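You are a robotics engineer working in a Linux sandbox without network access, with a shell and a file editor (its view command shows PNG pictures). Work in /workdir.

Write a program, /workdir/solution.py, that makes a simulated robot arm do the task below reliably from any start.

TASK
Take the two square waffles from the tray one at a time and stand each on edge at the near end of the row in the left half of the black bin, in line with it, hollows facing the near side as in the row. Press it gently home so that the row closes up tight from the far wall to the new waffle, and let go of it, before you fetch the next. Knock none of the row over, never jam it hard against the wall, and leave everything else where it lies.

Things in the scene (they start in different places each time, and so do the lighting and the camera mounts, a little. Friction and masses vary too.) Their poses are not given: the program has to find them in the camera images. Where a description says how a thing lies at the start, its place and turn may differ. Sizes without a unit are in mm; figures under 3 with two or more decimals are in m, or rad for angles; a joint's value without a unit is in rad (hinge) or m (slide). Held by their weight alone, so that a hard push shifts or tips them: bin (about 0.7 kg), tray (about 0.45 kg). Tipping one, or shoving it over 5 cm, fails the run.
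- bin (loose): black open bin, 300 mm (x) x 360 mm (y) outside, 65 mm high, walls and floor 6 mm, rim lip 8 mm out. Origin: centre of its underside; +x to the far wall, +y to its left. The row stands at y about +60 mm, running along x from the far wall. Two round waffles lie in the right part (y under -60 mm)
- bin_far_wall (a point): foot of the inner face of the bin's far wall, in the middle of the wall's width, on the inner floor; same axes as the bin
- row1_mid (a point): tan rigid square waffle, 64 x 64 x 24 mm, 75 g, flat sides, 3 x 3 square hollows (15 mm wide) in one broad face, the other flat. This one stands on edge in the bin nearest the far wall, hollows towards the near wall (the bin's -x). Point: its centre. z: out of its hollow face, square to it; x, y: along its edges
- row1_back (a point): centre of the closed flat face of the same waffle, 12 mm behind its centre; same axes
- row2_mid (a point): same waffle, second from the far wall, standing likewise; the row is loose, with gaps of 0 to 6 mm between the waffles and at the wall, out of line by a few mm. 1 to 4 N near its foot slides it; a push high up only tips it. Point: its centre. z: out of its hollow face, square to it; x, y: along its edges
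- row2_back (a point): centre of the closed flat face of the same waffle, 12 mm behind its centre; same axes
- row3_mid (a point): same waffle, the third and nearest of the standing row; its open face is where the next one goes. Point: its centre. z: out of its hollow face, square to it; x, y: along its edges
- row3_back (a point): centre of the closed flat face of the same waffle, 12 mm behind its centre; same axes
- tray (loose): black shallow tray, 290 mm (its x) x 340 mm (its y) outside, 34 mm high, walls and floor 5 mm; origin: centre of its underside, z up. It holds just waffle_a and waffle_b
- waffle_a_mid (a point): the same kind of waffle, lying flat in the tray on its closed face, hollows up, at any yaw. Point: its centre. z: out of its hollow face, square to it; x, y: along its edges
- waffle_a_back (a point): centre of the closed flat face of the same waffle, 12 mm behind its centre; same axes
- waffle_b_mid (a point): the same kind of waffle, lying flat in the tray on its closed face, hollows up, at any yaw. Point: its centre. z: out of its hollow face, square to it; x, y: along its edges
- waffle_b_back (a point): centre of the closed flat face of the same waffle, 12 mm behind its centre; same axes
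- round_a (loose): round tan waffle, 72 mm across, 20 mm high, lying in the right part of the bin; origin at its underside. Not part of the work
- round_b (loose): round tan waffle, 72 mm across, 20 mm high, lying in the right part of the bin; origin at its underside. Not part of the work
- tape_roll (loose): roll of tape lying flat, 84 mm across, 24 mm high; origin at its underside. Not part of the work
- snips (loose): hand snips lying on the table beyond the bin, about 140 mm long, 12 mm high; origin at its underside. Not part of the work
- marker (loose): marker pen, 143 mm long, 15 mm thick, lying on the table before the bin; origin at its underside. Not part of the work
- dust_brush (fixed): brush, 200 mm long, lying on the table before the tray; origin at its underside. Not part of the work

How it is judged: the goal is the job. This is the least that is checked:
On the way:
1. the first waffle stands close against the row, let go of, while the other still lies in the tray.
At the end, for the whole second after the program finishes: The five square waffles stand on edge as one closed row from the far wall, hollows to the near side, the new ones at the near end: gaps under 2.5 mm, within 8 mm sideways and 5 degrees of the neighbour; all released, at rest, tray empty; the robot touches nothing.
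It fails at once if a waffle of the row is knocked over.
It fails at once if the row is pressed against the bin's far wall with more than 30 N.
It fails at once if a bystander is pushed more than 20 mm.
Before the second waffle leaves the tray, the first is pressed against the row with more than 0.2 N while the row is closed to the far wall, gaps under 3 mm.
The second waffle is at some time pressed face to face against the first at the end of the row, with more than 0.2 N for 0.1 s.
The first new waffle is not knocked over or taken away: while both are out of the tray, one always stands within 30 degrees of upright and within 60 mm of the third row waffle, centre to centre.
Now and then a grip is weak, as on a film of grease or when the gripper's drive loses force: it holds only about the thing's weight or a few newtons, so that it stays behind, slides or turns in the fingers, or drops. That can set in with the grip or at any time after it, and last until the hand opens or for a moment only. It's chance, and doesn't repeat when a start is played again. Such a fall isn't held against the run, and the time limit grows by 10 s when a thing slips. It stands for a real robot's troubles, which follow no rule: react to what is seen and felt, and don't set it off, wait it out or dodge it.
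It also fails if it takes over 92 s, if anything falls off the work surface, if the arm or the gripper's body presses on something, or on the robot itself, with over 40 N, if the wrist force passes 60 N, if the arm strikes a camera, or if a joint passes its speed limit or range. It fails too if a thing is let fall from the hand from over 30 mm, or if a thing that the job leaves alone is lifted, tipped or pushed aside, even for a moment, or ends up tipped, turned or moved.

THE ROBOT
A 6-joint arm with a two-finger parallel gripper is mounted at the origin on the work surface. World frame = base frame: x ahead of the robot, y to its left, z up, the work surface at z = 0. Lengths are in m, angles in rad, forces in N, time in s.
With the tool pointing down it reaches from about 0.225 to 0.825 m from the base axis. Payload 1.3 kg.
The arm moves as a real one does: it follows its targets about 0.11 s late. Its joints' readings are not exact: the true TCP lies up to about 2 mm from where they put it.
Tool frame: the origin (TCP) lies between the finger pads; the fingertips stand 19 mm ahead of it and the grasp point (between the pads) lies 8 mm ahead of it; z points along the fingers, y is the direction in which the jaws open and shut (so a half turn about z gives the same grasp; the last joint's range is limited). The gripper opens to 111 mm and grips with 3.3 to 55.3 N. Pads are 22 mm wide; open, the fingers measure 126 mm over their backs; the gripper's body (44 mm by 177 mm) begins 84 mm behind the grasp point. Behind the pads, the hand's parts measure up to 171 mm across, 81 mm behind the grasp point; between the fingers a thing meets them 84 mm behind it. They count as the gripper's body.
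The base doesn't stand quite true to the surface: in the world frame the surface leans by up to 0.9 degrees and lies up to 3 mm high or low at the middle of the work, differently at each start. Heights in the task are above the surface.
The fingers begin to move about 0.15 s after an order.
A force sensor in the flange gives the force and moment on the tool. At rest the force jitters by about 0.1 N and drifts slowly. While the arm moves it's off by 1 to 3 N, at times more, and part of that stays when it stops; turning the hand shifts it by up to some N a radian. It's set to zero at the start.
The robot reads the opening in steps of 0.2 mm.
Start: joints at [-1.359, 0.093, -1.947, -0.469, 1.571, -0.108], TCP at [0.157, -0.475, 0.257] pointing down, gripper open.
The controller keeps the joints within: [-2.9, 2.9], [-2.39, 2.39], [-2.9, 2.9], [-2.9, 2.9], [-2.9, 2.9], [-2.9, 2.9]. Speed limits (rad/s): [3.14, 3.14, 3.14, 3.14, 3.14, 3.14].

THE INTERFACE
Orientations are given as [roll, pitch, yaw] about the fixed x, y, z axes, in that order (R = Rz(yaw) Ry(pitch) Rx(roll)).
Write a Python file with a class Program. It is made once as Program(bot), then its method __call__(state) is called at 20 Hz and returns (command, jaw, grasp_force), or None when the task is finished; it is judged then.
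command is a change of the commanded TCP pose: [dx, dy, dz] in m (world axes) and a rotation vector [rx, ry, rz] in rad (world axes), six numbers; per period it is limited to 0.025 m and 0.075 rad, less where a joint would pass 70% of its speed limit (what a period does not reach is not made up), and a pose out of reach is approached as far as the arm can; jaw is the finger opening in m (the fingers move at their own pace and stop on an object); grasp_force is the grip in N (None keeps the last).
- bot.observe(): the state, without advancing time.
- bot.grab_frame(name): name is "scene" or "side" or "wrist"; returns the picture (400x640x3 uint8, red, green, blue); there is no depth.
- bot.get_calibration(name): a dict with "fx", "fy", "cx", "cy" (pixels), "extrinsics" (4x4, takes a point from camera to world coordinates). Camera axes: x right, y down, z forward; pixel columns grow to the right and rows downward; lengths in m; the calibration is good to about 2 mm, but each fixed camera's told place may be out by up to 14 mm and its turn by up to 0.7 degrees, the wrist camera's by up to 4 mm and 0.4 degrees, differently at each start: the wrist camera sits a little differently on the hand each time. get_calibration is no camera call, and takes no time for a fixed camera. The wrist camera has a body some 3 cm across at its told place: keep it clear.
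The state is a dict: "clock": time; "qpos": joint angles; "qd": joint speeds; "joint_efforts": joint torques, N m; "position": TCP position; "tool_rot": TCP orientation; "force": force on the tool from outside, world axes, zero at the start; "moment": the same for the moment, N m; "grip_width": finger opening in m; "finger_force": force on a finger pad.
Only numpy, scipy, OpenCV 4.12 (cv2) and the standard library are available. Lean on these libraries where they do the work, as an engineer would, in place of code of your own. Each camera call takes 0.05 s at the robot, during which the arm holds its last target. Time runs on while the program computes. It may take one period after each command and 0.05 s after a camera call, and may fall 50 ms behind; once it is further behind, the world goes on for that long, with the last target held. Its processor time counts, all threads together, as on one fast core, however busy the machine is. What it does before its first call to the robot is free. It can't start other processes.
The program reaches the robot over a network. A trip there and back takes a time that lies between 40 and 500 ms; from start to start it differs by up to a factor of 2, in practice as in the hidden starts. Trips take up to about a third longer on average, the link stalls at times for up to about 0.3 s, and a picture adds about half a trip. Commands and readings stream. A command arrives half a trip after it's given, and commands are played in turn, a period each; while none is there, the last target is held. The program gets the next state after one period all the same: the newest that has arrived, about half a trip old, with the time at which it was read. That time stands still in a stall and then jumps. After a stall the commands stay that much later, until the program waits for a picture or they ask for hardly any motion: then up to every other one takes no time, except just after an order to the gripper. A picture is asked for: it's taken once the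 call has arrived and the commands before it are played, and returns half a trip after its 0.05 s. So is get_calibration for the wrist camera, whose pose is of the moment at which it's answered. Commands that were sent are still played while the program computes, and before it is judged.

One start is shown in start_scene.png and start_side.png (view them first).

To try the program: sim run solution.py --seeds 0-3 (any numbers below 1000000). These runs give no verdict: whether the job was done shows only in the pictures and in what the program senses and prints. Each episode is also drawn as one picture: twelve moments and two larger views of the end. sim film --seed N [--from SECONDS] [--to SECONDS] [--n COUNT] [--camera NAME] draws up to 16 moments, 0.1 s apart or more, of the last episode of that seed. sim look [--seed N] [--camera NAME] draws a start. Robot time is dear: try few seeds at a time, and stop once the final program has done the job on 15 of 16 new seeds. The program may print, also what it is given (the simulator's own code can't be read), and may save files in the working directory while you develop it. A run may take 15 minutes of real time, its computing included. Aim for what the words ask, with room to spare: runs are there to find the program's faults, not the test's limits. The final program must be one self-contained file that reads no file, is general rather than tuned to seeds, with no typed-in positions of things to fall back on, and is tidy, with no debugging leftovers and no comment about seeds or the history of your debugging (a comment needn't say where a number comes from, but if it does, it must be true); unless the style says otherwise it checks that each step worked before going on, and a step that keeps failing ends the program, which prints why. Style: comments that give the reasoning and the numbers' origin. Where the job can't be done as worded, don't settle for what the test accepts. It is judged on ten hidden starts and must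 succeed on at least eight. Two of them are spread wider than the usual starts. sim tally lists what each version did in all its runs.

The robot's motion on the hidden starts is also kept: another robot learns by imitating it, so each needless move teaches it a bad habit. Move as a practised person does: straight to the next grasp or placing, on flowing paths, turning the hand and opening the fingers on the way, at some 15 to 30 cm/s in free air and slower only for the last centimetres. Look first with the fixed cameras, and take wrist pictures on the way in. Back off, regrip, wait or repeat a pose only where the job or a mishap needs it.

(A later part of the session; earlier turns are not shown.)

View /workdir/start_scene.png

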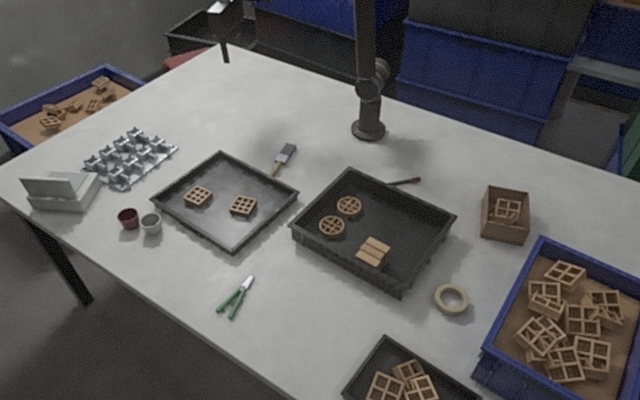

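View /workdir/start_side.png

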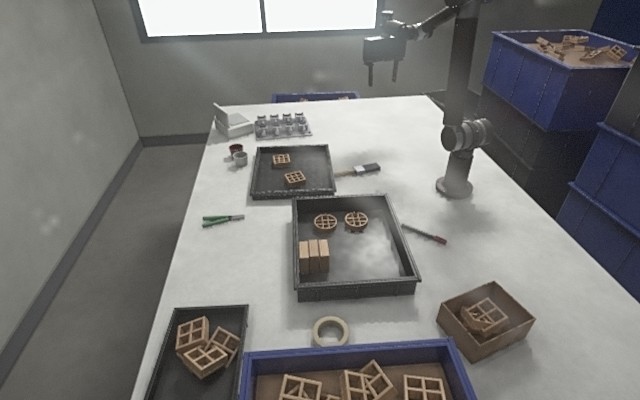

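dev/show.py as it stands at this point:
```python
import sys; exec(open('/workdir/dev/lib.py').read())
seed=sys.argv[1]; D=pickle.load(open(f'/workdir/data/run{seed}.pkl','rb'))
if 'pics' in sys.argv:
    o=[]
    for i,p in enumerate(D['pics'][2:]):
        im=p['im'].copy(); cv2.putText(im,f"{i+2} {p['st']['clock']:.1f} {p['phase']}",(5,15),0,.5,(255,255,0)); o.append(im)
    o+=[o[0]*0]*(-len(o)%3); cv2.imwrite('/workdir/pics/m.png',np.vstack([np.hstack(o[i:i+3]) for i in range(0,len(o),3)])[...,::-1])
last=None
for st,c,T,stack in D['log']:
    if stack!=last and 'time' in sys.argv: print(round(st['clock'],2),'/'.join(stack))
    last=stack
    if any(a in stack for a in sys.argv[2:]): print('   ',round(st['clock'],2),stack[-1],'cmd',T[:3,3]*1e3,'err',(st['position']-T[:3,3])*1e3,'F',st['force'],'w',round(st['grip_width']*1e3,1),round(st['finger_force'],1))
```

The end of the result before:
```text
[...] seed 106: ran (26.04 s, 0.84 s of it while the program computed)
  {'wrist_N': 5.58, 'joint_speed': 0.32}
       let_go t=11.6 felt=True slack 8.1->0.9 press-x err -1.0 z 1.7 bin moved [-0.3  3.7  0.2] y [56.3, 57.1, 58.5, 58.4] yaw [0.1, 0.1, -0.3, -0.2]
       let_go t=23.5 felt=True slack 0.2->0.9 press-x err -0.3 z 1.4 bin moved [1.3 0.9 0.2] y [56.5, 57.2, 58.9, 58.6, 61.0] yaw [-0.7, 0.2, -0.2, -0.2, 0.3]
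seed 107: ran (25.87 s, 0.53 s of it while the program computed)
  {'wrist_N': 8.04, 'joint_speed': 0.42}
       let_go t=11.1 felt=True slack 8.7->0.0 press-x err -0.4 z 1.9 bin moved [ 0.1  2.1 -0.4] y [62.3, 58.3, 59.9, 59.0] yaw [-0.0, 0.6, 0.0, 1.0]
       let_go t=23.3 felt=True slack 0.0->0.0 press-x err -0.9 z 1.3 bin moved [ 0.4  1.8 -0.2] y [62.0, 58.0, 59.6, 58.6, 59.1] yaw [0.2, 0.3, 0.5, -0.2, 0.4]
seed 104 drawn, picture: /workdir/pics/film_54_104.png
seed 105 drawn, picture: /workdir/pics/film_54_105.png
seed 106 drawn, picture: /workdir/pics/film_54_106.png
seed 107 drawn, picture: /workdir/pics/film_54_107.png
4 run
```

```bash
cd /workdir && python3 dev/show.py 105 press | sed -n 1,70p | cut -c1-130 | awk 'NR%3==0'; md5sum solution.py; sim run solution.py --seeds 108-111
```

```text
    8.07 move cmd [442.45 207.81  91.46] err [-3.84  1.96  3.97] F [-7.4  -1.64 -4.66] w 63.8 20.3
    8.22 move cmd [460.74 201.84  72.44] err [-20.71   8.32  21.62] F [-7.57 -1.23 -4.77] w 63.8 20.3
    8.38 move cmd [475.54 197.57  58.9 ] err [-21.88   8.39  21.67] F [-6.86 -1.84 -4.92] w 63.8 20.3
    8.53 move cmd [486.24 196.33  55.05] err [-15.96   3.13   7.94] F [-7.09 -1.5  -5.61] w 63.8 20.3
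    8.68 move cmd [492.57 196.06  54.3 ] err [-8.46 -2.65  2.14] F [-6.86 -2.19 -4.63] w 63.8 20.3
    8.82 move cmd [496.28 196.    54.18] err [-5.58 -0.8   0.7 ] F [-6.9  -1.54 -4.15] w 63.8 20.3
    8.97 press cmd [498.98 195.99  54.18] err [-3.92 -0.01 -0.01] F [-6.67 -0.97 -4.35] w 63.8 20.3
    9.12 press cmd [501.68 195.98  54.18] err [-3.87  0.21 -0.58] F [-7.03 -1.8  -4.72] w 63.8 20.3
    9.28 press cmd [504.36 195.96  54.18] err [-3.94  0.19 -1.03] F [-7.01 -1.61 -4.6 ] w 63.8 20.3
    9.43 press cmd [506.3  195.95  54.18] err [-3.33  0.2  -1.42] F [-6.84 -1.22 -4.73] w 63.8 20.3
    9.57 press cmd [507.49 195.94  54.18] err [-2.45  0.29 -1.71] F [-7.9  -1.42 -4.33] w 63.8 20.3
    9.72 press cmd [508.39 195.94  54.18] err [-2.26  0.7  -1.98] F [-8.21 -1.81 -4.05] w 63.8 20.3
    9.88 press cmd [509.29 195.93  54.18] err [-2.15  0.88 -1.99] F [-7.84 -1.93 -4.3 ] w 63.8 20.3
    10.03 press cmd [510.19 195.93  54.18] err [-1.8   0.99 -1.11] F [-7.78 -1.56 -5.02] w 63.8 20.3
    10.18 press cmd [511.09 195.92  54.18] err [-1.71  1.12 -0.57] F [-7.91 -1.9  -5.17] w 63.8 20.3
    10.32 press cmd [511.99 195.92  54.17] err [-1.59  1.21 -0.21] F [-7.91 -1.52 -4.64] w 63.8 20.3
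    10.47 press cmd [512.89 195.92  54.17] err [-1.43  0.99 -0.03] F [-8.56 -1.37 -4.58] w 63.8 20.3
    10.62 press cmd [513.79 195.91  54.17] err [-1.41  0.79  0.05] F [-9.36 -1.31 -4.46] w 63.8 20.3
    10.78 press cmd [514.69 195.91  54.17] err [-1.27  0.7   0.24] F [-9.09 -1.21 -4.18] w 63.8 20.3
    10.93 press cmd [515.59 195.9   54.17] err [-1.12  0.52  0.19] F [-9.06 -1.12 -3.8 ] w 63.8 20.3
    11.07 press cmd [516.49 195.9   54.17] err [-1.13  0.31  0.06] F [-8.95 -0.98 -3.72] w 63.8 20.3
    11.12 press cmd [517.39 195.89  54.17] err [-1.73  0.23 -0.01] F [-9.1  -0.92 -3.96] w 63.8 20.3
    11.12 press cmd [518.29 195.89  54.17] err [-2.63  0.23 -0.01] F [-9.1  -0.92 -3.96] w 63.8 20.3
1b54b52bed68673c4190cdc077026065  solution.py
seed 108: ran (32.07 s, 0.83 s of it while the program computed)
  peaks (forces smoothed over 0.04 s; joint_speed as a share of its limit): {'wrist_N': 6.03, 'joint_speed': 0.41}
  printed:
    8.9 s: the waffle has shifted in the fingers
seed 109: ran (25.64 s, 0.78 s of it while the program computed)
  peaks (forces smoothed over 0.04 s; joint_speed as a share of its limit): {'wrist_N': 6.5, 'joint_speed': 0.42}
seed 110: ran (25.48 s, 0.28 s of it while the program computed)
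  peaks (forces smoothed over 0.04 s; joint_speed as a share of its limit): {'wrist_N': 4.99, 'joint_speed': 0.39}
seed 111: ran (24.87 s, 0.57 s of it while the program computed)
  peaks (forces smoothed over 0.04 s; joint_speed as a share of its limit): {'wrist_N': 5.22, 'joint_speed': 0.43}
seed 108 drawn, picture: /workdir/pics/film_58_108.png
seed 109 drawn, picture: /workdir/pics/film_58_109.png
seed 110 drawn, picture: /workdir/pics/film_58_110.png
seed 111 drawn, picture: /workdir/pics/film_58_111.png
4 run
```

```bash
cd /workdir && sim run solution.py --seeds 112-115; python3 - <<'E'
import cv2,glob,numpy as np
o=[]
for s in range(100,116):
    f=glob.glob(f'pics/film_*_{s}.png')[0]; im=cv2.imread(f)[675:]
    a=np.hstack([im[90:390,130:600],im[120:420,780:1080]]); a=a.copy(); cv2.putText(a,str(s),(5,25),0,.9,(0,0,255),2); o.append(a)
for k in (0,1): cv2.imwrite(f'pics/end{k}.png',np.vstack([np.hstack(o[8*k+i:8*k+i+2]) for i in range(0,8,2)]))
E
```

View /workdir/pics/end0.png

View /workdir/pics/end1.png

View /workdir/pics/film_58_108.png

```text
seed 112: ran (28.33 s, 0.68 s of it while the program computed)
  peaks (forces smoothed over 0.04 s; joint_speed as a share of its limit): {'wrist_N': 6.68, 'joint_speed': 0.46}
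  printed:
    17.1 s: the waffle slipped out of the fingers
seed 113: ran (24.89 s, 0.63 s of it while the program computed)
  peaks (forces smoothed over 0.04 s; joint_speed as a share of its limit): {'wrist_N': 8.63, 'joint_speed': 0.45}
seed 114: ran (24.62 s, 0.52 s of it while the program computed)
  peaks (forces smoothed over 0.04 s; joint_speed as a share of its limit): {'wrist_N': 6.28, 'joint_speed': 0.41}
seed 115: ran (29.38 s, 0.63 s of it while the program computed)
  peaks (forces smoothed over 0.04 s; joint_speed as a share of its limit): {'wrist_N': 7.33, 'joint_speed': 0.37}
  printed:
    5.2 s: the waffle slipped out of the fingers
seed 112 drawn, picture: /workdir/pics/film_62_112.png
seed 113 drawn, picture: /workdir/pics/film_62_113.png
seed 114 drawn, picture: /workdir/pics/film_62_114.png
seed 115 drawn, picture: /workdir/pics/film_62_115.png
4 run
```

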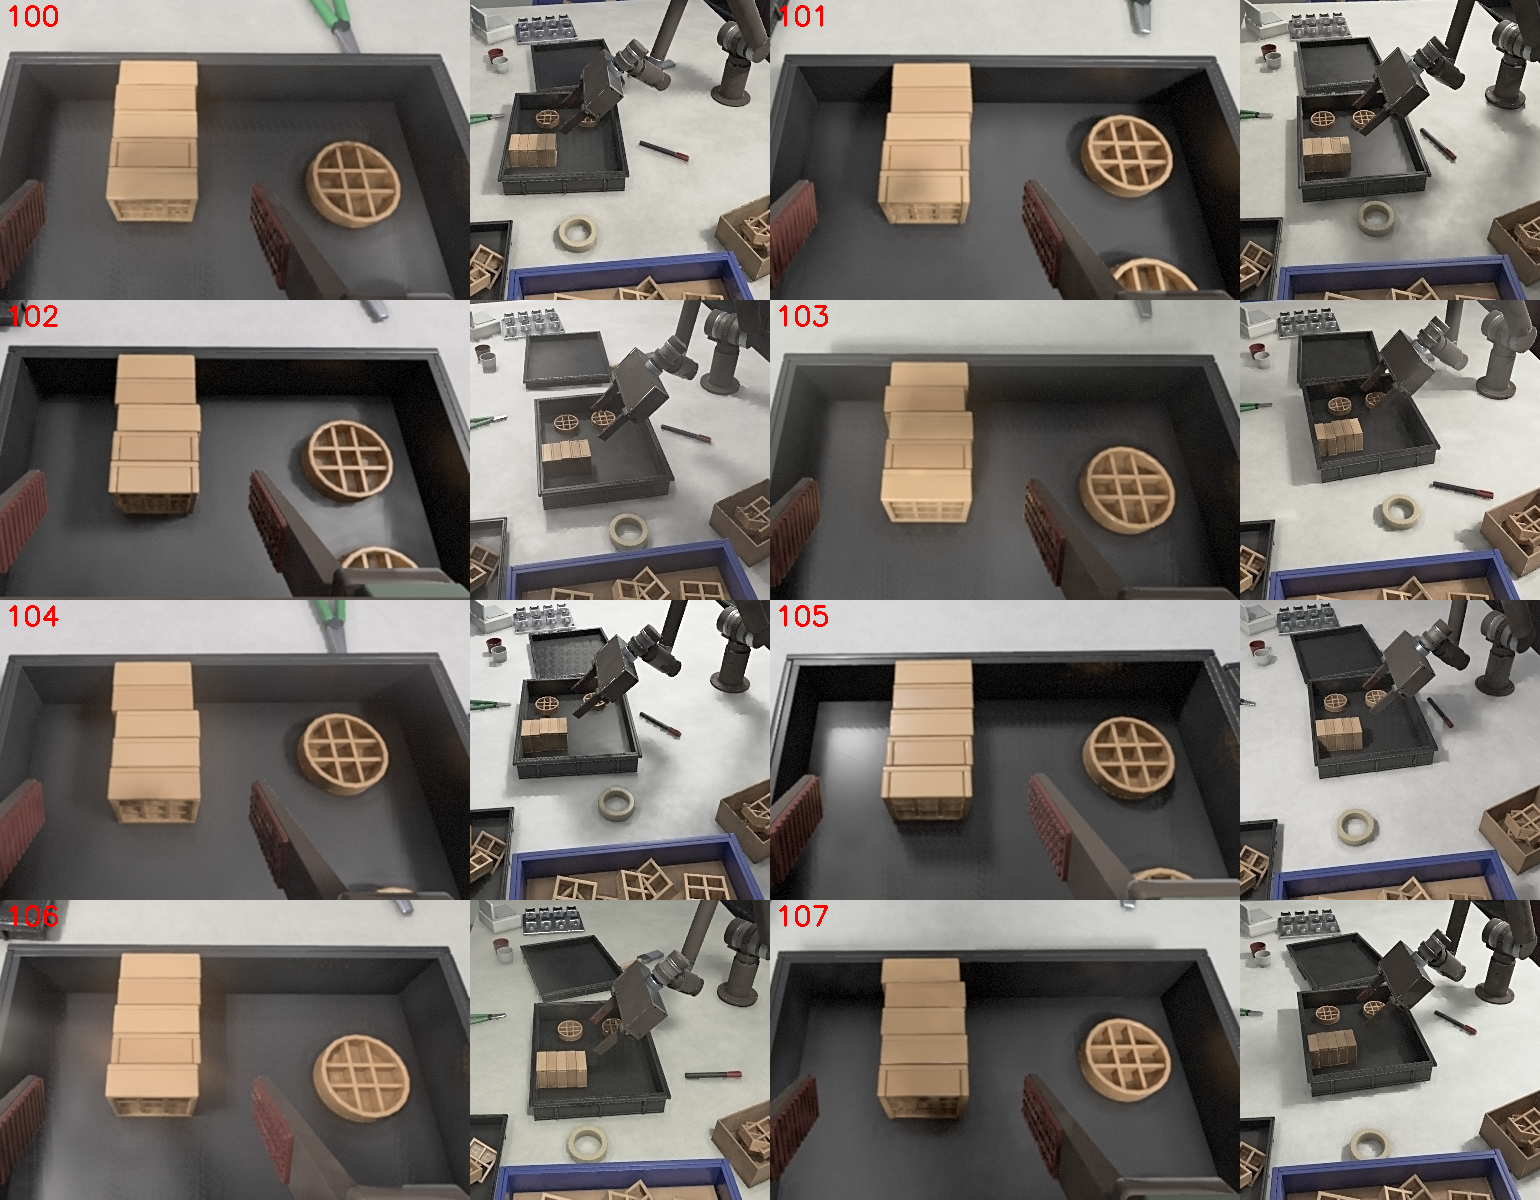

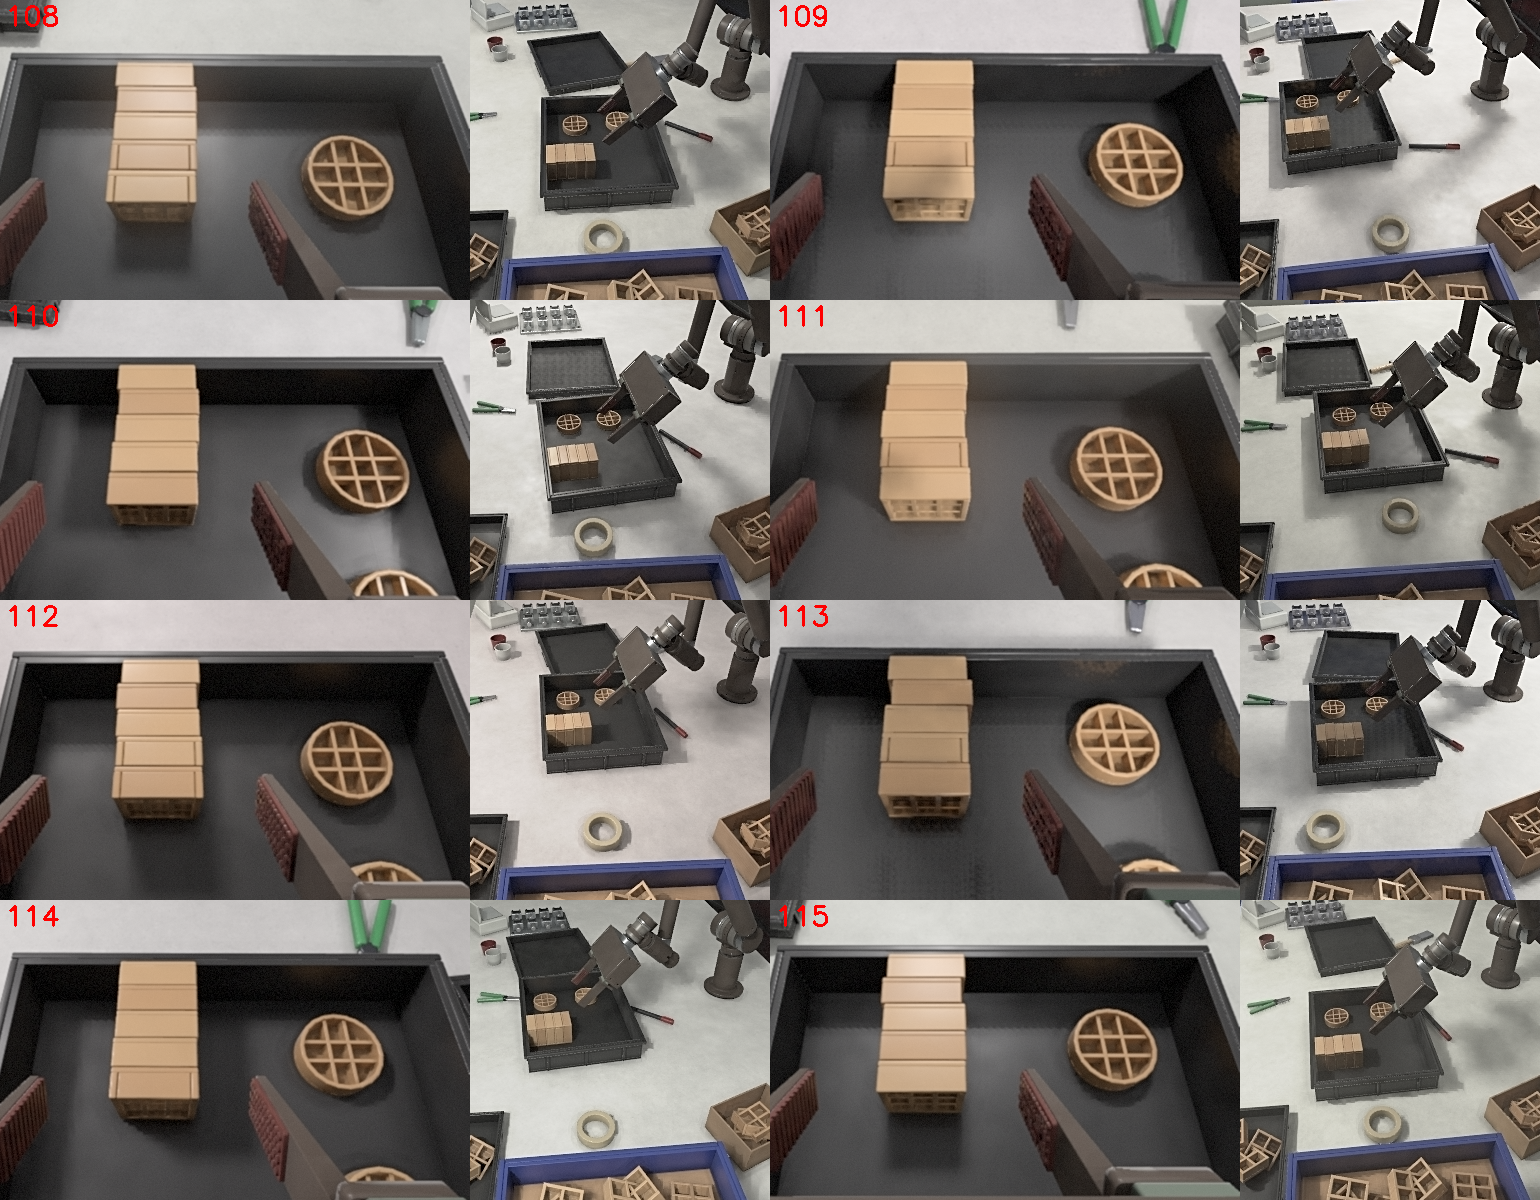

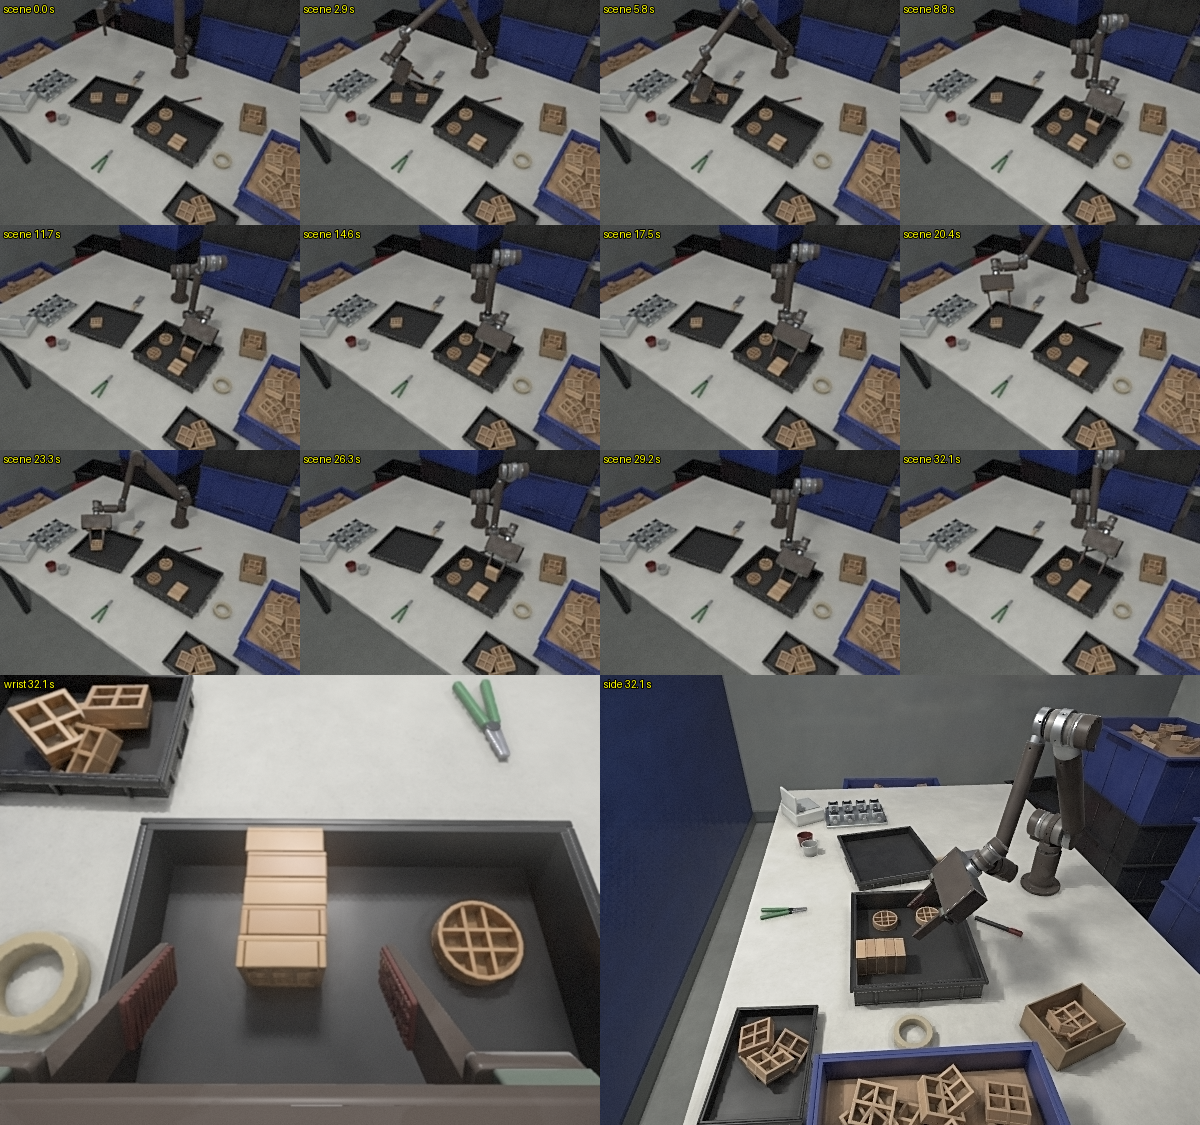

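```bash
cd /workdir && a=$(sim film --seed 112 --from 16 --to 20 --n 8 --camera wrist | grep -o '/workdir[^ ]*png'); b=$(sim film --seed 115 --from 4.2 --to 9 --n 8 --camera wrist| grep -o '/workdir[^ ]*png'); python3 -c "
import cv2,numpy as np
cv2.imwrite('pics/m.png',np.vstack([cv2.imread('$a'),cv2.imread('$b')]))"; sim tally; md5sum solution.py; wc -l solution.py; awk 'length>120' solution.py | wc -l
```

View /workdir/pics/m.png

```text
version 1, dev/probe1.py: 1 runs, on seeds 0; peak wrist force 1 N, highest fall 0 mm, largest shift of a thing to be left alone 0 mm
version 2, dev/probe2.py: 12 runs, on seeds 0-11; peak wrist force 2 N, highest fall 0 mm, largest shift of a thing to be left alone 0 mm
version 3, dev/probe2.py: 12 runs, on seeds 0-11; peak wrist force 2 N, highest fall 0 mm, largest shift of a thing to be left alone 0 mm
version 4, dev/probe3.py: 1 runs, on seeds 0; peak wrist force 5 N, highest fall 0 mm, largest shift of a thing to be left alone 0 mm
version 5, dev/logged.py: 1 runs, on seeds 0; peak wrist force 7 N, highest fall 1 mm, largest shift of a thing to be left alone 2 mm
version 6, dev/logged.py: 4 runs, on seeds 1-4; peak wrist force 7 N, highest fall 2 mm, largest shift of a thing to be left alone 5 mm
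version 7, dev/logged.py: 5 runs, on seeds 5-9; peak wrist force 8 N, highest fall 1 mm, largest shift of a thing to be left alone 1 mm
version 8, dev/logged.py: 6 runs, on seeds 10-15; peak wrist force 31 N, highest fall 70 mm, largest shift of a thing to be left alone 1 mm
version 9, dev/logged.py: 4 runs, on seeds 11,14,16-17; peak wrist force 8 N, highest fall 48 mm, largest shift of a thing to be left alone 0 mm
version 10, dev/logged.py: 8 runs, on seeds 100-107; peak wrist force 8 N, highest fall 1 mm, largest shift of a thing to be left alone 1 mm
version 11, solution.py as it stands: 8 runs, on seeds 108-115; peak wrist force 9 N, highest fall 2 mm, largest shift of a thing to be left alone 2 mm
1b54b52bed68673c4190cdc077026065  solution.py
1373 solution.py
0
```

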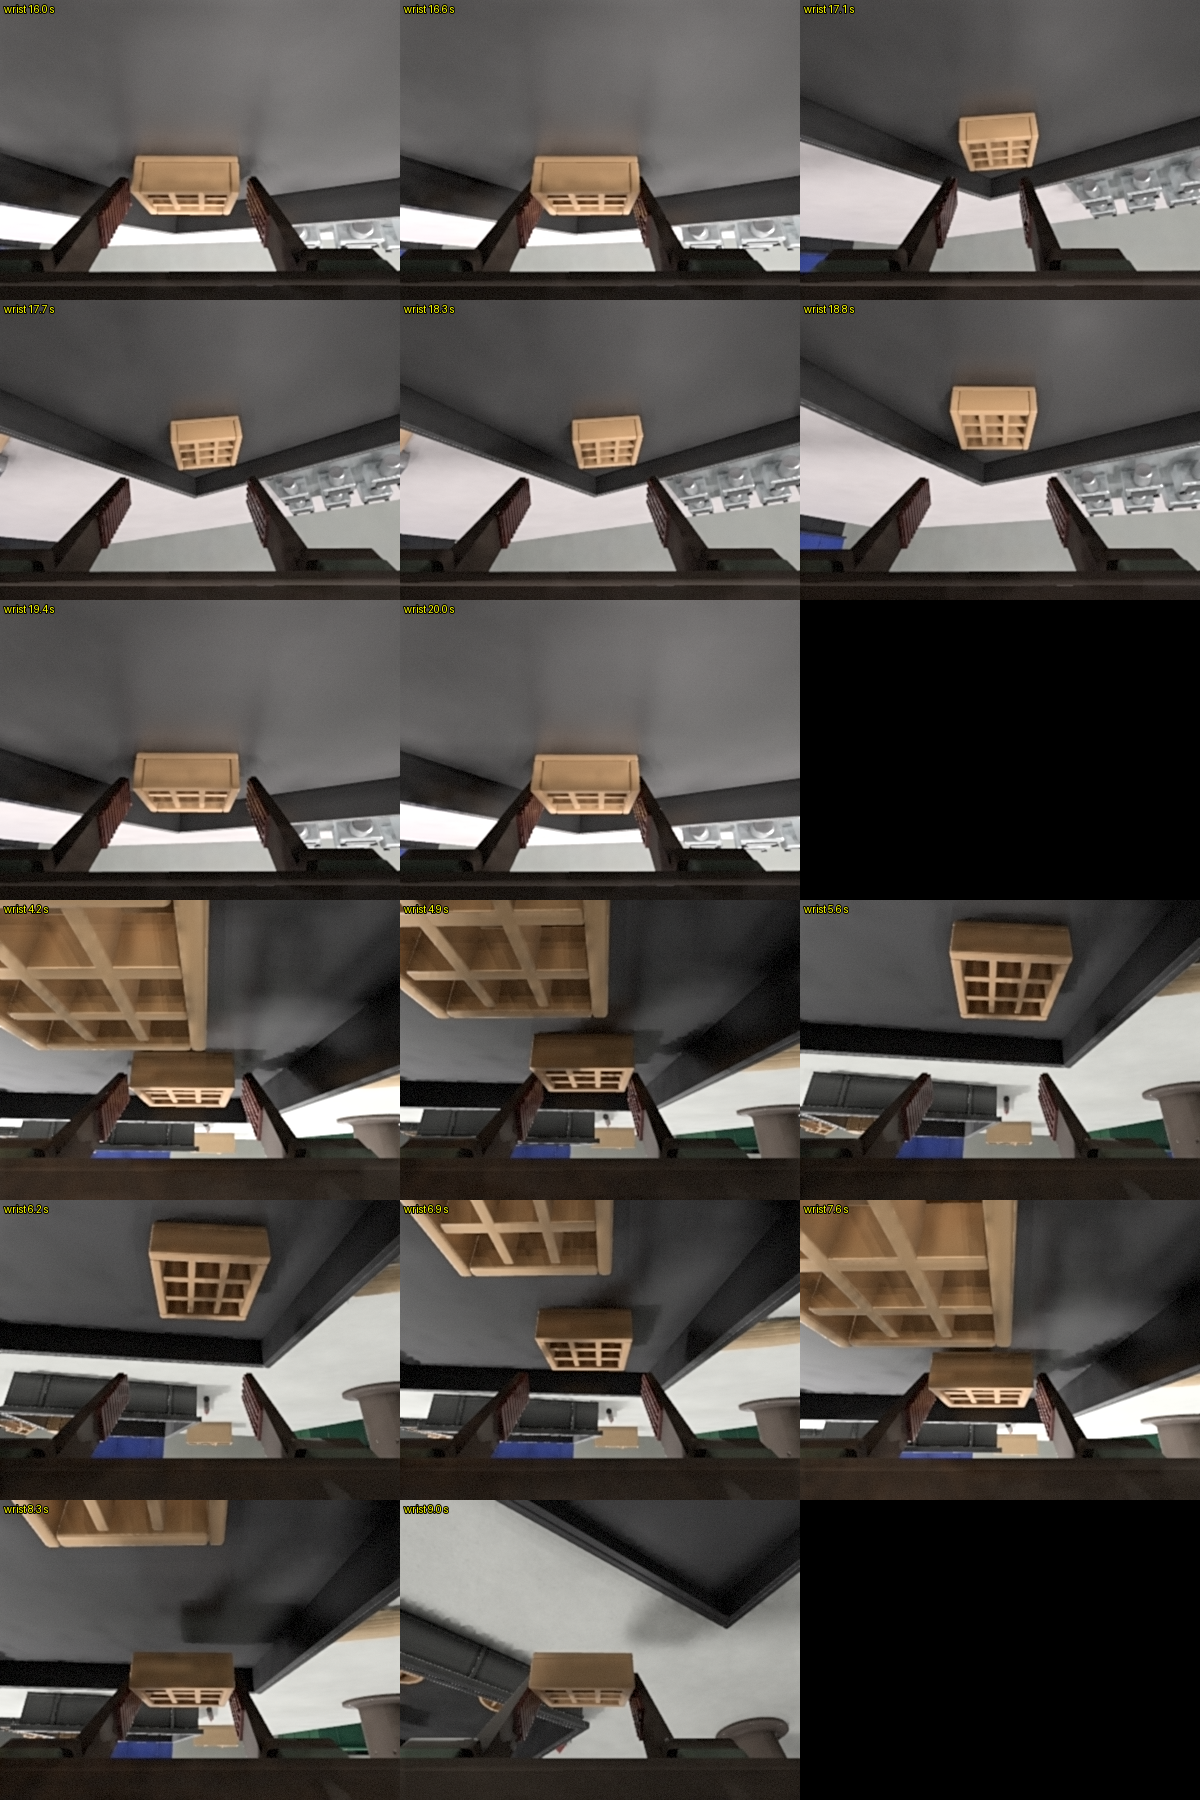

